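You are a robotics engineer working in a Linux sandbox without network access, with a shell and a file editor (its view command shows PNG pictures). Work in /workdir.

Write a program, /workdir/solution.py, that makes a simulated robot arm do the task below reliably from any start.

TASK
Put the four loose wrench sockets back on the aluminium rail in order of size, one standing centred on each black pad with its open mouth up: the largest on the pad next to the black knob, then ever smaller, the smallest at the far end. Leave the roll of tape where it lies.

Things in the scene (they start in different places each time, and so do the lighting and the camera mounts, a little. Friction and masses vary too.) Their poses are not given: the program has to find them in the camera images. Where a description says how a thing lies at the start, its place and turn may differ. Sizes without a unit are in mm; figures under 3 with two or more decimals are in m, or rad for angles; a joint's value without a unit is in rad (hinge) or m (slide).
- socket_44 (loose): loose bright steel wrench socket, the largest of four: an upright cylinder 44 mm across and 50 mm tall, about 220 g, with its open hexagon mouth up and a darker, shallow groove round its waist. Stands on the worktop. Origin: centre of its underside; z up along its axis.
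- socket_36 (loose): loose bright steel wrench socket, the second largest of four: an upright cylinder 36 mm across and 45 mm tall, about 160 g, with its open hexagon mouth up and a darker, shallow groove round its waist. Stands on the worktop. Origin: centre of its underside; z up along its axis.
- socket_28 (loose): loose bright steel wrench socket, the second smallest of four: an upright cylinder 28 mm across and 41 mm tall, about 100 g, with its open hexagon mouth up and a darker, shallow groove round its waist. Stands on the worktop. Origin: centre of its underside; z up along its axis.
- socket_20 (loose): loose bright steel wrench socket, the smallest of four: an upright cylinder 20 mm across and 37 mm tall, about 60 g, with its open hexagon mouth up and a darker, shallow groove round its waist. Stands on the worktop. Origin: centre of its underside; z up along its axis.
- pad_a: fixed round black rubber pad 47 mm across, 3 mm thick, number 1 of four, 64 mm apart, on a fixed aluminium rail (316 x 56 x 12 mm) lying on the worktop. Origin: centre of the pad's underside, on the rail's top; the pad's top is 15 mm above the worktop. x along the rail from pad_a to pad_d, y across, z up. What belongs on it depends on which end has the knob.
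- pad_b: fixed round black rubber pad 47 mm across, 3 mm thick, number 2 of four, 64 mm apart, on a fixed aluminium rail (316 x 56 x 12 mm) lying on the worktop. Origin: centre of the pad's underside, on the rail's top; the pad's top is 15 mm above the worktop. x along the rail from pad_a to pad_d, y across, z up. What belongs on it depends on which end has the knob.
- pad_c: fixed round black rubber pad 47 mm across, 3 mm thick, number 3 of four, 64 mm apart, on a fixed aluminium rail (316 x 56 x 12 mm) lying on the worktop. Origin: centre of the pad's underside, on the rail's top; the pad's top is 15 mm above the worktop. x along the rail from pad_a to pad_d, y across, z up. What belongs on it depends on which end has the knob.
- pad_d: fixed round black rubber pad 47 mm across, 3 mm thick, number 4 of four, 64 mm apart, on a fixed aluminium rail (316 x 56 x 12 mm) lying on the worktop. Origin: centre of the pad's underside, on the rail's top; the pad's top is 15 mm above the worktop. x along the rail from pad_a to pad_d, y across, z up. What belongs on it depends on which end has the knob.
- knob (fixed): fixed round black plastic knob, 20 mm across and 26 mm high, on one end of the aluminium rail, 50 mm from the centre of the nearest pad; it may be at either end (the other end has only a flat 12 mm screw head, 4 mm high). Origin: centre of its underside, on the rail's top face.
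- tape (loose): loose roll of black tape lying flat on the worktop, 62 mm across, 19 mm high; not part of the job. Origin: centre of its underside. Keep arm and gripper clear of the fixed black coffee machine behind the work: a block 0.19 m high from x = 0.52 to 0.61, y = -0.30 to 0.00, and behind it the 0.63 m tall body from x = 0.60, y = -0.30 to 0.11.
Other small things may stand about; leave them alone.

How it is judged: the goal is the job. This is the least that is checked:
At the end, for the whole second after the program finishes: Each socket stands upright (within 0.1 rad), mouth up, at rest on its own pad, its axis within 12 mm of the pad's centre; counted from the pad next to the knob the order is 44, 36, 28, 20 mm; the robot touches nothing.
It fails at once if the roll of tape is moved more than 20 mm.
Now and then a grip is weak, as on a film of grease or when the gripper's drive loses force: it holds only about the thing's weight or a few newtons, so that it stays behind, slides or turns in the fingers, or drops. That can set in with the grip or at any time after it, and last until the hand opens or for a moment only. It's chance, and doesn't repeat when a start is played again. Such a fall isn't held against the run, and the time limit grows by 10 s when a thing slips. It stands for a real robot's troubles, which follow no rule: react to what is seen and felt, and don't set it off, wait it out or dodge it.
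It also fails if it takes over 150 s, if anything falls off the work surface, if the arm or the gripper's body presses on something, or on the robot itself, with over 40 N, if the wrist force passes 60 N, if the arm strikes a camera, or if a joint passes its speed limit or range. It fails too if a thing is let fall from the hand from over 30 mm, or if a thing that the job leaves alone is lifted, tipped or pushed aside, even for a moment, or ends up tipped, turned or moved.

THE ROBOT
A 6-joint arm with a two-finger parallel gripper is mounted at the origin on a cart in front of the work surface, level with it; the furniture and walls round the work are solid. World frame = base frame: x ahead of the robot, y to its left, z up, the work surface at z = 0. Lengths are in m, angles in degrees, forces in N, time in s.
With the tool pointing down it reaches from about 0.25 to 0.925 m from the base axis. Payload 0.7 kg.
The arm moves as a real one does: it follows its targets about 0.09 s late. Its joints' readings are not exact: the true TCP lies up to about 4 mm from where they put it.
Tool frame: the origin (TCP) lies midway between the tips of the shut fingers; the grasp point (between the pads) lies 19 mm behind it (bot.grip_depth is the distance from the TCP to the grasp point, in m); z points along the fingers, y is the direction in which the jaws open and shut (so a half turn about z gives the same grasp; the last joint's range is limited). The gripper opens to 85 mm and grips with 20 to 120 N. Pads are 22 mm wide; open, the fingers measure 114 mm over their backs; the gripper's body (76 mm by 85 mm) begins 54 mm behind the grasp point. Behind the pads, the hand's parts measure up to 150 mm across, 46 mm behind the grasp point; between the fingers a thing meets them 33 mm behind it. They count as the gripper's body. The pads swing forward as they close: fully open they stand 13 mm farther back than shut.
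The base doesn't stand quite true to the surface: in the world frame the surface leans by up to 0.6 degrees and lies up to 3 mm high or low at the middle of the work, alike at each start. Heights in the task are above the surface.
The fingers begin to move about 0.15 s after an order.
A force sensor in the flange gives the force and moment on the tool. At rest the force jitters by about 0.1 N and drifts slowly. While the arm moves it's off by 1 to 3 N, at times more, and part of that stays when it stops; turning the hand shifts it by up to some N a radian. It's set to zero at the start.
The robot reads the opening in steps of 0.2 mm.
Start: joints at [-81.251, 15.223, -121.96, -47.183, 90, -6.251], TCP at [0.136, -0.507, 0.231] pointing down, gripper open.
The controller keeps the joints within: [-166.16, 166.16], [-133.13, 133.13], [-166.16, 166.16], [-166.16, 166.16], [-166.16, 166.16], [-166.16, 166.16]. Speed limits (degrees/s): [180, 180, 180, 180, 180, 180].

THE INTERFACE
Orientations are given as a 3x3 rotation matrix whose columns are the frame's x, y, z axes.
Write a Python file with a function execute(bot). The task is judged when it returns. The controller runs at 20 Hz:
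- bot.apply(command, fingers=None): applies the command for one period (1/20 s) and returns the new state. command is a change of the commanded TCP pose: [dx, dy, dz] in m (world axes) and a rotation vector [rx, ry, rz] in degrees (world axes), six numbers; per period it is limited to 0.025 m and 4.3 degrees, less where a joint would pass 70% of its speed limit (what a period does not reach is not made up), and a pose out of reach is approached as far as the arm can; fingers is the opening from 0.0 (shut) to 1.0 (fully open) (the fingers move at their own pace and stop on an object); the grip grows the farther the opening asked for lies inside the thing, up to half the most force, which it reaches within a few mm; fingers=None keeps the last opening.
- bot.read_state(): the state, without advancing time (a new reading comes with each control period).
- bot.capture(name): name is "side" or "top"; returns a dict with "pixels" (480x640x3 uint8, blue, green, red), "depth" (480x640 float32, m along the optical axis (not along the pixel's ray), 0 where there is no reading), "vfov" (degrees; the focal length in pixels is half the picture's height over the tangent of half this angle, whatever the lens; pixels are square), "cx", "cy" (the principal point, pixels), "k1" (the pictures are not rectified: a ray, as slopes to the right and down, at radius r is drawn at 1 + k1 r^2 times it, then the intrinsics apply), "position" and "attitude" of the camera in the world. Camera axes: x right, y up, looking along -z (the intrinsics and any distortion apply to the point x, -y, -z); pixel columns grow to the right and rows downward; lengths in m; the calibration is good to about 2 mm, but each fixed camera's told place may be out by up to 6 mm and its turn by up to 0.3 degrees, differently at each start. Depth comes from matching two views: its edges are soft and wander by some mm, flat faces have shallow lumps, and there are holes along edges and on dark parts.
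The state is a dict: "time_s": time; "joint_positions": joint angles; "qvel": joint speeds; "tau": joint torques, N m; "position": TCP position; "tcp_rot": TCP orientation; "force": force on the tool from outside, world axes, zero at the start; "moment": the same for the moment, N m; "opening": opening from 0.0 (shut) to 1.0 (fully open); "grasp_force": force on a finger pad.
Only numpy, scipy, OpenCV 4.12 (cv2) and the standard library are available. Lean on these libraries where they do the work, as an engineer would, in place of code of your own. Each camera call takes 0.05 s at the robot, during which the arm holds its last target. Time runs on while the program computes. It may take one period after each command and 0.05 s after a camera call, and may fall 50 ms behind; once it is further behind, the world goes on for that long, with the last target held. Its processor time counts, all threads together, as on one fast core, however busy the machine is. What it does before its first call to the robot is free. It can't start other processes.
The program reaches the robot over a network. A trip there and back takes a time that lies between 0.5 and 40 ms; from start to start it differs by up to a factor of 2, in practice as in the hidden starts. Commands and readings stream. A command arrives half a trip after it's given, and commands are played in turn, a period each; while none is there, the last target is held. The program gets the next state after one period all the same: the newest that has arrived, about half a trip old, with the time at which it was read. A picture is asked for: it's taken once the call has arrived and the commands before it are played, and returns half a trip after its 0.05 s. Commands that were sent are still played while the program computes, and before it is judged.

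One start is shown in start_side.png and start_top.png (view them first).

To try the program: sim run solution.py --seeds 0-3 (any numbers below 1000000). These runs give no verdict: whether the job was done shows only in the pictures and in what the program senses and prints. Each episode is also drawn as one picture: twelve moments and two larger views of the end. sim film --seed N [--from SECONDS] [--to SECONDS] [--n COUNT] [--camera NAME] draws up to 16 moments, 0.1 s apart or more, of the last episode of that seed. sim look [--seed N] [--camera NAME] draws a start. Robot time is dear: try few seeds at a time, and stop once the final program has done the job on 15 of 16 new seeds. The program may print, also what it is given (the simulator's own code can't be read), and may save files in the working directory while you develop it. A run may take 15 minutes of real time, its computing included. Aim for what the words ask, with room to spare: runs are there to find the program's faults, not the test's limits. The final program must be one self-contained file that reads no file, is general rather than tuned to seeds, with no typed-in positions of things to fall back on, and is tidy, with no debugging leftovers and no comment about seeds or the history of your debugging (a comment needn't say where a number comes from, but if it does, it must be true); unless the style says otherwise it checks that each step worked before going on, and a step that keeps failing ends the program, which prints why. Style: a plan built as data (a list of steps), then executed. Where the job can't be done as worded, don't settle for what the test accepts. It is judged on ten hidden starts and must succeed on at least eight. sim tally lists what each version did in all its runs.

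View /workdir/start_side.png

View /workdir/start_top.png

```bash
cd /workdir; ls -la; sim --help; sim run --help; sim look --help; sim film --help; nproc; python3 -V
```

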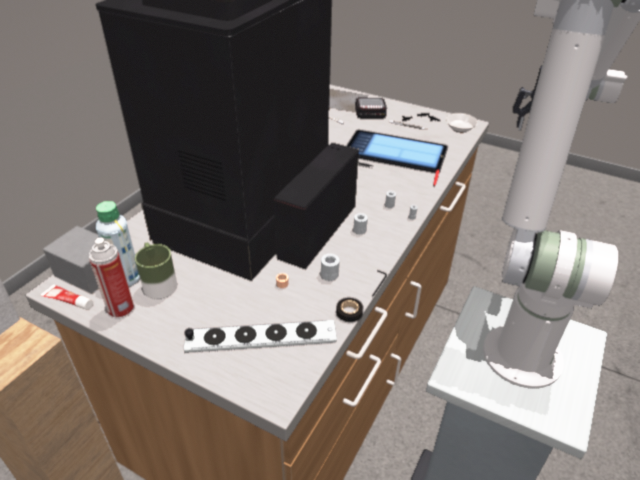

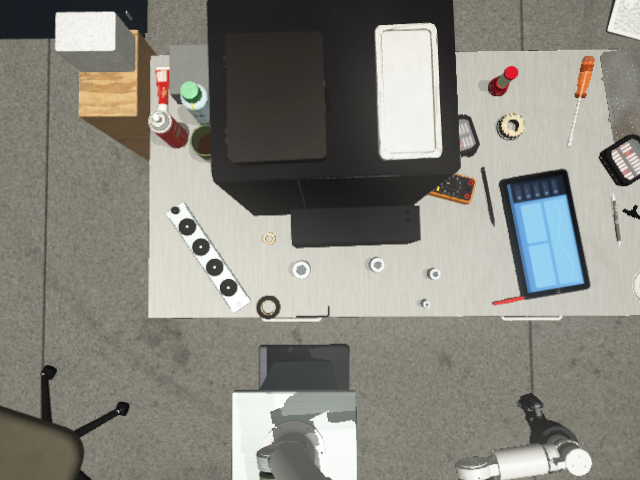

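```text
total 800
drwxr-xr-x  3 agent agent   4096 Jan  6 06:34 .
drwxr-xr-x 23 root  root    4096 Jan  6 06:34 ..
drwxr-xr-x  2 agent agent   4096 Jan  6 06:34 pics
-rw-r--r--  1 agent agent 360407 Jan  1  1970 start_side.png
-rw-r--r--  1 agent agent 442861 Jan  1  1970 start_top.png
usage: sim [-h] {run,look,film,tally} ...

positional arguments:
  {run,look,film,tally}

options:
  -h, --help            show this help message and exit
usage: sim run [-h] [--seeds SEEDS] [--film] program

positional arguments:
  program

options:
  -h, --help     show this help message and exit
  --seeds SEEDS
  --film
usage: sim look [-h] [--seed SEED] [--camera CAMERA]

options:
  -h, --help       show this help message and exit
  --seed SEED
  --camera CAMERA
usage: sim film [-h] [--seed SEED] [--from START] [--to STOP] [--n N]
                [--camera CAMERA]

options:
  -h, --help       show this help message and exit
  --seed SEED
  --from START
  --to STOP
  --n N
  --camera CAMERA
4
Python 3.13.15
```

```bash
cd /workdir; mkdir -p data; cat > grab.py <<'E'
import pickle,time,numpy as np,os
def execute(bot):
    d={'state':bot.read_state(),'gd':bot.grip_depth}
    for n in('top','side'):
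        d[n]=[bot.capture(n) for _ in range(4)]
    k=len(os.listdir('/workdir/data'))
    pickle.dump(d,open(f'/workdir/data/g{k}_{time.time_ns()%100000}.pkl','wb'))
    print(k,d['state'],[x for x in dir(bot) if x[0]!='_'])
    for n in('top','side'): print({k:v for k,v in d[n][0].items() if k not in('pixels','depth')})
E
sim run grab.py --seeds 0-7; ls data pics
```

```text
seed 0: ran (1.86 s)
  peaks (forces smoothed over 0.04 s; joint_speed as a share of its limit): {'wrist_N': 0.02, 'joint_speed': 0.0}
  printed:
    1 {'time_s': 0.0, 'joint_positions': array([ -81.25126528,   15.25259241, -121.98656418,  -47.16220744,
             90.00018872,   -6.25116106]), 'qvel': array([ 0.07963492, -0.05234528, -0.18220456, -0.10918511, -0.13228191,
           -0.01963612]), 'tau': array([ 2.73672534e-02, -1.66878737e+01,  9.22908038e+00, -2.53776604e+00,
           -3.25990493e-03,  8.20856785e-03]), 'position': array([ 0.13582512, -0.50679342,  0.23078976]), 'tcp_rot': array([[ 2.58817152e-01, -9.65926313e-01, -2.01019318e-04],
           [-9.65925411e-01, -2.58817187e-01,  1.32789061e-03],
           [-1.33467173e-03, -1.49511198e-04, -9.99999098e-01]]), 'force': array([0., 0., 0.]), 'moment': array([-4.96448958e-05, -6.98519544e-04,  4.22541737e-04]), 'grasp_force': 0.0, 'opening': 1.0003747072599531} ['PlanningError', 'apply', 'capture', 'grip_depth', 'read_state']
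    {'vfov': 45.76564789876121, 'cx': 314.22207843656753, 'cy': 239.10943207377386, 'k1': 0.012638910771718583, 'position': array([ 0.46018666, -0.05099861,  1.45828536]), 'attitude': array([[ 0.00268976,  0.99868542, -0.05118781],
           [-0.99999482,  0.00259577, -0.00190273],
           [-0.00176735,  0.05119266,  0.99868723]])}
    {'vfov': 48.05910381204747, 'cx': 322.3957026611828, 'cy': 241.9822146581186, 'k1': -0.012359271058561293, 'position': array([0.01443314, 0.81748404, 0.89095647]), 'attitude': array([[-0.87825975,  0.29715414, -0.37464548],
           [-0.47804746, -0.56432769,  0.67305638],
           [-0.01142133,  0.77021664,  0.63768007]])}
seed 1: ran (1.84 s)
  peaks (forces smoothed over 0.04 s; joint_speed as a share of its limit): {'wrist_N': 0.02, 'joint_speed': 0.0}
  printed:
    3 {'time_s': 0.0, 'joint_positions': array([ -81.25116457,   15.2526847 , -121.98670462,  -47.16230768,
             90.00021717,   -6.2508947 ]), 'qvel': array([-0.03723156,  0.03003743, -0.15727896, -0.045883  ,  0.19292101,
            0.12782253]), 'tau': array([  0.031893  , -16.71524088,   9.23940971,  -2.53466668,
             0.0198023 ,   0.01929541]), 'position': array([ 0.135826  , -0.50679236,  0.23078823]), 'tcp_rot': array([[ 2.58814359e-01, -9.65927061e-01, -2.00882649e-04],
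           [-9.65926157e-01, -2.58814393e-01,  1.33025127e-03],
           [-1.33691702e-03, -1.50250326e-04, -9.99999095e-01]]), 'force': array([0., 0., 0.]), 'moment': array([0.00809624, 0.00539718, 0.00305075]), 'grasp_force': 0.0, 'opening': 1.0003747072599531} ['PlanningError', 'apply', 'capture', 'grip_depth', 'read_state']
    {'vfov': 45.76564789876121, 'cx': 314.22207843656753, 'cy': 239.10943207377386, 'k1': 0.012638910771718583, 'position': array([ 0.45995423, -0.0616752 ,  1.45376878]), 'attitude': array([[-0.01930685,  0.99941197, -0.02833638],
           [-0.99981131, -0.0192383 ,  0.00268951],
           [ 0.00214279,  0.02838296,  0.99959483]])}
    {'vfov': 48.05910381204747, 'cx': 322.3957026611828, 'cy': 241.9822146581186, 'k1': -0.012359271058561293, 'position': array([0.03206009, 0.82240343, 0.91414058]), 'attitude': array([[-0.8870963 ,  0.29683154, -0.35348437],
           [-0.46155266, -0.57940741,  0.67175606],
           [-0.00541308,  0.75906396,  0.65099355]])}
seed 2: ran (1.92 s)
  peaks (forces smoothed over 0.04 s; joint_speed as a share of its limit): {'wrist_N': 0.02, 'joint_speed': 0.0}
  printed:
    0 {'time_s': 0.0, 'joint_positions': array([ -81.25102902,   15.25268815, -121.98663986,  -47.16221683,
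             90.00010761,   -6.2508139 ]), 'qvel': array([-0.05830627, -0.07547674,  0.09450375,  0.02212563,  0.11103346,
           -0.14390161]), 'tau': array([ 2.74422271e-02, -1.67336374e+01,  9.22826479e+00, -2.53818209e+00,
           -1.36618870e-03, -1.51728810e-02]), 'position': array([ 0.13582682, -0.50679229,  0.23078839]), 'tcp_rot': array([[ 2.58815282e-01, -9.65926813e-01, -2.02854176e-04],
           [-9.65925909e-01, -2.58815319e-01,  1.33046928e-03],
           [-1.33763772e-03, -1.48403678e-04, -9.99999094e-01]]), 'force': array([0., 0., 0.]), 'moment': array([-0.00012429,  0.00117621,  0.00088697]), 'grasp_force': 0.0, 'opening': 1.0003747072599531} ['PlanningError', 'apply', 'capture', 'grip_depth', 'read_state']
    {'vfov': 45.76564789876121, 'cx': 314.22207843656753, 'cy': 239.10943207377386, 'k1': 0.012638910771718583, 'position': array([ 0.44628173, -0.06928965,  1.48264056]), 'attitude': array([[-0.02944388,  0.9983525 , -0.0492477 ],
           [-0.99953899, -0.0297724 , -0.00595026],
           [-0.00740668,  0.0490498 ,  0.99876887]])}
    {'vfov': 48.05910381204747, 'cx': 322.3957026611828, 'cy': 241.9822146581186, 'k1': -0.012359271058561293, 'position': array([0.03712968, 0.81736612, 0.90920218]), 'attitude': array([[-0.87454235,  0.30087148, -0.38033148],
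           [-0.48449545, -0.57599172,  0.65840542],
           [-0.02097237,  0.7600723 ,  0.64950001]])}
seed 3: ran (1.87 s)
  peaks (forces smoothed over 0.04 s; joint_speed as a share of its limit): {'wrist_N': 0.02, 'joint_speed': 0.0}
  printed:
    2 {'time_s': 0.0, 'joint_positions': array([ -81.2511267 ,   15.25267003, -121.98674044,  -47.16222827,
             90.00035271,   -6.25094776]), 'qvel': array([-0.08613776,  0.08468493,  0.00552971,  0.05576653, -0.0247536 ,
           -0.10421482]), 'tau': array([ 9.97468287e-03, -1.67645454e+01,  9.22356305e+00, -2.51476794e+00,
            8.48216819e-03, -3.13235650e-03]), 'position': array([ 0.13582675, -0.50679162,  0.23078789]), 'tcp_rot': array([[ 2.58815891e-01, -9.65926651e-01, -1.98812407e-04],
           [-9.65925744e-01, -2.58815923e-01,  1.33234538e-03],
           [-1.33840373e-03, -1.52794136e-04, -9.99999093e-01]]), 'force': array([0., 0., 0.]), 'moment': array([-0.00637372,  0.0009983 ,  0.00485885]), 'grasp_force': 0.0, 'opening': 1.0003747072599531} ['PlanningError', 'apply', 'capture', 'grip_depth', 'read_state']
    {'vfov': 45.76564789876121, 'cx': 314.22207843656753, 'cy': 239.10943207377386, 'k1': 0.012638910771718583, 'position': array([ 0.46152222, -0.0696999 ,  1.47752682]), 'attitude': array([[-0.01252861,  0.99928624, -0.0356377 ],
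           [-0.99990569, -0.01272097, -0.00517601],
           [-0.00562566,  0.03556949,  0.99935137]])}
    {'vfov': 48.05910381204747, 'cx': 322.3957026611828, 'cy': 241.9822146581186, 'k1': -0.012359271058561293, 'position': array([0.01407597, 0.81491961, 0.90593542]), 'attitude': array([[-0.85194505,  0.35557956, -0.38438628],
           [-0.52313431, -0.54600485,  0.65437695],
           [ 0.02280629,  0.75857886,  0.65118199]])}
seed 4: ran (1.96 s)
  peaks (forces smoothed over 0.04 s; joint_speed as a share of its limit): {'wrist_N': 0.02, 'joint_speed': 0.0}
  printed:
    5 {'time_s': 0.0, 'joint_positions': array([ -81.25114084,   15.25268894, -121.98666829,  -47.16214753,
             90.00023818,   -6.25095462]), 'qvel': array([-0.02334455,  0.04026511, -0.06103437, -0.11428502, -0.06936909,
            0.02056399]), 'tau': array([ 2.38025649e-02, -1.67498303e+01,  9.22346956e+00, -2.52990582e+00,
           -2.00305439e-02, -1.15600356e-02]), 'position': array([ 0.13582624, -0.50679199,  0.23078798]), 'tcp_rot': array([[ 2.58815769e-01, -9.65926683e-01, -2.00860792e-04],
           [-9.65925776e-01, -2.58815803e-01,  1.33251603e-03],
           [-1.33909874e-03, -1.50859545e-04, -9.99999092e-01]]), 'force': array([0., 0., 0.]), 'moment': array([ 0.00113065, -0.00211469,  0.0098957 ]), 'grasp_force': 0.0, 'opening': 1.0003747072599531} ['PlanningError', 'apply', 'capture', 'grip_depth', 'read_state']
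    {'vfov': 45.76564789876121, 'cx': 314.22207843656753, 'cy': 239.10943207377386, 'k1': 0.012638910771718583, 'position': array([ 0.46213775, -0.06345786,  1.45035675]), 'attitude': array([[-0.03293819,  0.99804922, -0.05303607],
           [-0.99945284, -0.03273154,  0.00476042],
           [ 0.00301518,  0.05316385,  0.99858125]])}
    {'vfov': 48.05910381204747, 'cx': 322.3957026611828, 'cy': 241.9822146581186, 'k1': -0.012359271058561293, 'position': array([0.02107833, 0.82367204, 0.91472776]), 'attitude': array([[-0.86200895,  0.33672413, -0.37888973],
           [-0.50648649, -0.54223322,  0.67041373],
           [ 0.02029789,  0.76980517,  0.63795611]])}
seed 5: ran (1.85 s)
  peaks (forces smoothed over 0.04 s; joint_speed as a share of its limit): {'wrist_N': 0.02, 'joint_speed': 0.0}
  printed:
    4 {'time_s': 0.0, 'joint_positions': array([ -81.25111911,   15.25258216, -121.98669448,  -47.16238185,
             90.00025731,   -6.25108116]), 'qvel': array([ 0.04104765,  0.17860362, -0.0953564 , -0.18968646,  0.06071751,
           -0.02229328]), 'tau': array([ 2.58669144e-02, -1.67880808e+01,  9.20256582e+00, -2.52028663e+00,
           -2.56319605e-02,  9.57684297e-03]), 'position': array([ 0.13582661, -0.50679263,  0.23078946]), 'tcp_rot': array([[ 2.58818269e-01, -9.65926014e-01, -1.99695284e-04],
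           [-9.65925114e-01, -2.58818302e-01,  1.32713439e-03],
           [-1.33359842e-03, -1.50595935e-04, -9.99999099e-01]]), 'force': array([0., 0., 0.]), 'moment': array([-0.00952353, -0.00334953, -0.00081249]), 'grasp_force': 0.0, 'opening': 1.0003747072599531} ['PlanningError', 'apply', 'capture', 'grip_depth', 'read_state']
    {'vfov': 45.76564789876121, 'cx': 314.22207843656753, 'cy': 239.10943207377386, 'k1': 0.012638910771718583, 'position': array([ 0.43661468, -0.06336684,  1.48041456]), 'attitude': array([[-1.98806056e-02,  9.98068384e-01, -5.88579782e-02],
           [-9.99802102e-01, -1.98885130e-02,  4.51515969e-04],
           [-7.19953849e-04,  5.88553068e-02,  9.98266264e-01]])}
    {'vfov': 48.05910381204747, 'cx': 322.3957026611828, 'cy': 241.9822146581186, 'k1': -0.012359271058561293, 'position': array([0.04298869, 0.81225348, 0.89996807]), 'attitude': array([[-0.88337352,  0.2970253 , -0.36252889],
           [-0.46834309, -0.58832916,  0.659184  ],
           [-0.01749199,  0.75209359,  0.65882415]])}
seed 6: ran (1.87 s)
  peaks (forces smoothed over 0.04 s; joint_speed as a share of its limit): {'wrist_N': 0.02, 'joint_speed': 0.0}
  printed:
    6 {'time_s': 0.0, 'joint_positions': array([ -81.25127432,   15.25256562, -121.98669812,  -47.16227148,
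             90.00007414,   -6.25083129]), 'qvel': array([-0.09623423,  0.14595185, -0.00051484, -0.12762879, -0.04550946,
            0.03317196]), 'tau': array([ 1.73128843e-02, -1.67520331e+01,  9.22688395e+00, -2.51034795e+00,
            1.86072270e-02,  9.19278552e-03]), 'position': array([ 0.13582449, -0.50679267,  0.23078926]), 'tcp_rot': array([[ 2.58811440e-01, -9.65927843e-01, -2.03110112e-04],
           [-9.65926941e-01, -2.58811477e-01,  1.32832998e-03],
           [-1.33563814e-03, -1.47597467e-04, -9.99999097e-01]]), 'force': array([0., 0., 0.]), 'moment': array([ 0.00117793, -0.0063733 ,  0.00439463]), 'grasp_force': 0.0, 'opening': 1.0003747072599531} ['PlanningError', 'apply', 'capture', 'grip_depth', 'read_state']
    {'vfov': 45.76564789876121, 'cx': 314.22207843656753, 'cy': 239.10943207377386, 'k1': 0.012638910771718583, 'position': array([ 0.44439639, -0.08209318,  1.48123942]), 'attitude': array([[ 0.02388851,  0.99861114, -0.04695885],
           [-0.99969633,  0.02357749, -0.00716613],
           [-0.006049  ,  0.04711577,  0.99887112]])}
    {'vfov': 48.05910381204747, 'cx': 322.3957026611828, 'cy': 241.9822146581186, 'k1': -0.012359271058561293, 'position': array([0.01732761, 0.81234815, 0.91515461]), 'attitude': array([[-0.86482552,  0.33049259, -0.37795695],
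           [-0.50207156, -0.57074383,  0.64975044],
           [-0.00097889,  0.7516822 ,  0.65952476]])}
seed 7: ran (1.89 s)
  peaks (forces smoothed over 0.04 s; joint_speed as a share of its limit): {'wrist_N': 0.02, 'joint_speed': 0.0}
  printed:
    7 {'time_s': 0.0, 'joint_positions': array([ -81.25123742,   15.25269238, -121.98671957,  -47.16242052,
             90.00023899,   -6.25104855]), 'qvel': array([-0.07226501,  0.00663024, -0.00403567, -0.02362974,  0.14876405,
           -0.11732381]), 'tau': array([  0.02326065, -16.72850292,   9.20996811,  -2.49044468,
            -0.01735766,  -0.02916322]), 'position': array([ 0.13582548, -0.50679282,  0.23078839]), 'tcp_rot': array([[ 2.58815725e-01, -9.65926695e-01, -2.00265082e-04],
           [-9.65925793e-01, -2.58815758e-01,  1.32875318e-03],
           [-1.33530992e-03, -1.50461008e-04, -9.99999097e-01]]), 'force': array([0., 0., 0.]), 'moment': array([ 0.00751045, -0.00261783, -0.00693443]), 'grasp_force': 0.0, 'opening': 1.0003747072599531} ['PlanningError', 'apply', 'capture', 'grip_depth', 'read_state']
    {'vfov': 45.76564789876121, 'cx': 314.22207843656753, 'cy': 239.10943207377386, 'k1': 0.012638910771718583, 'position': array([ 0.46126791, -0.05273941,  1.45051523]), 'attitude': array([[-0.01575717,  0.99928113, -0.03448091],
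           [-0.99964163, -0.01499773,  0.02217397],
           [ 0.02164089,  0.03481795,  0.99915934]])}
    {'vfov': 48.05910381204747, 'cx': 322.3957026611828, 'cy': 241.9822146581186, 'k1': -0.012359271058561293, 'position': array([0.01622173, 0.79848623, 0.88515117]), 'attitude': array([[-0.85815591,  0.33945023, -0.38515187],
           [-0.51310758, -0.5422534 ,  0.66534341],
           [ 0.01700106,  0.76859273,  0.63951245]])}
8 run
data:
g0_82998.pkl
g1_61503.pkl
g2_15947.pkl
g3_92639.pkl
g4_22762.pkl
g5_60784.pkl
g6_92886.pkl
g7_422.pkl

pics:
```

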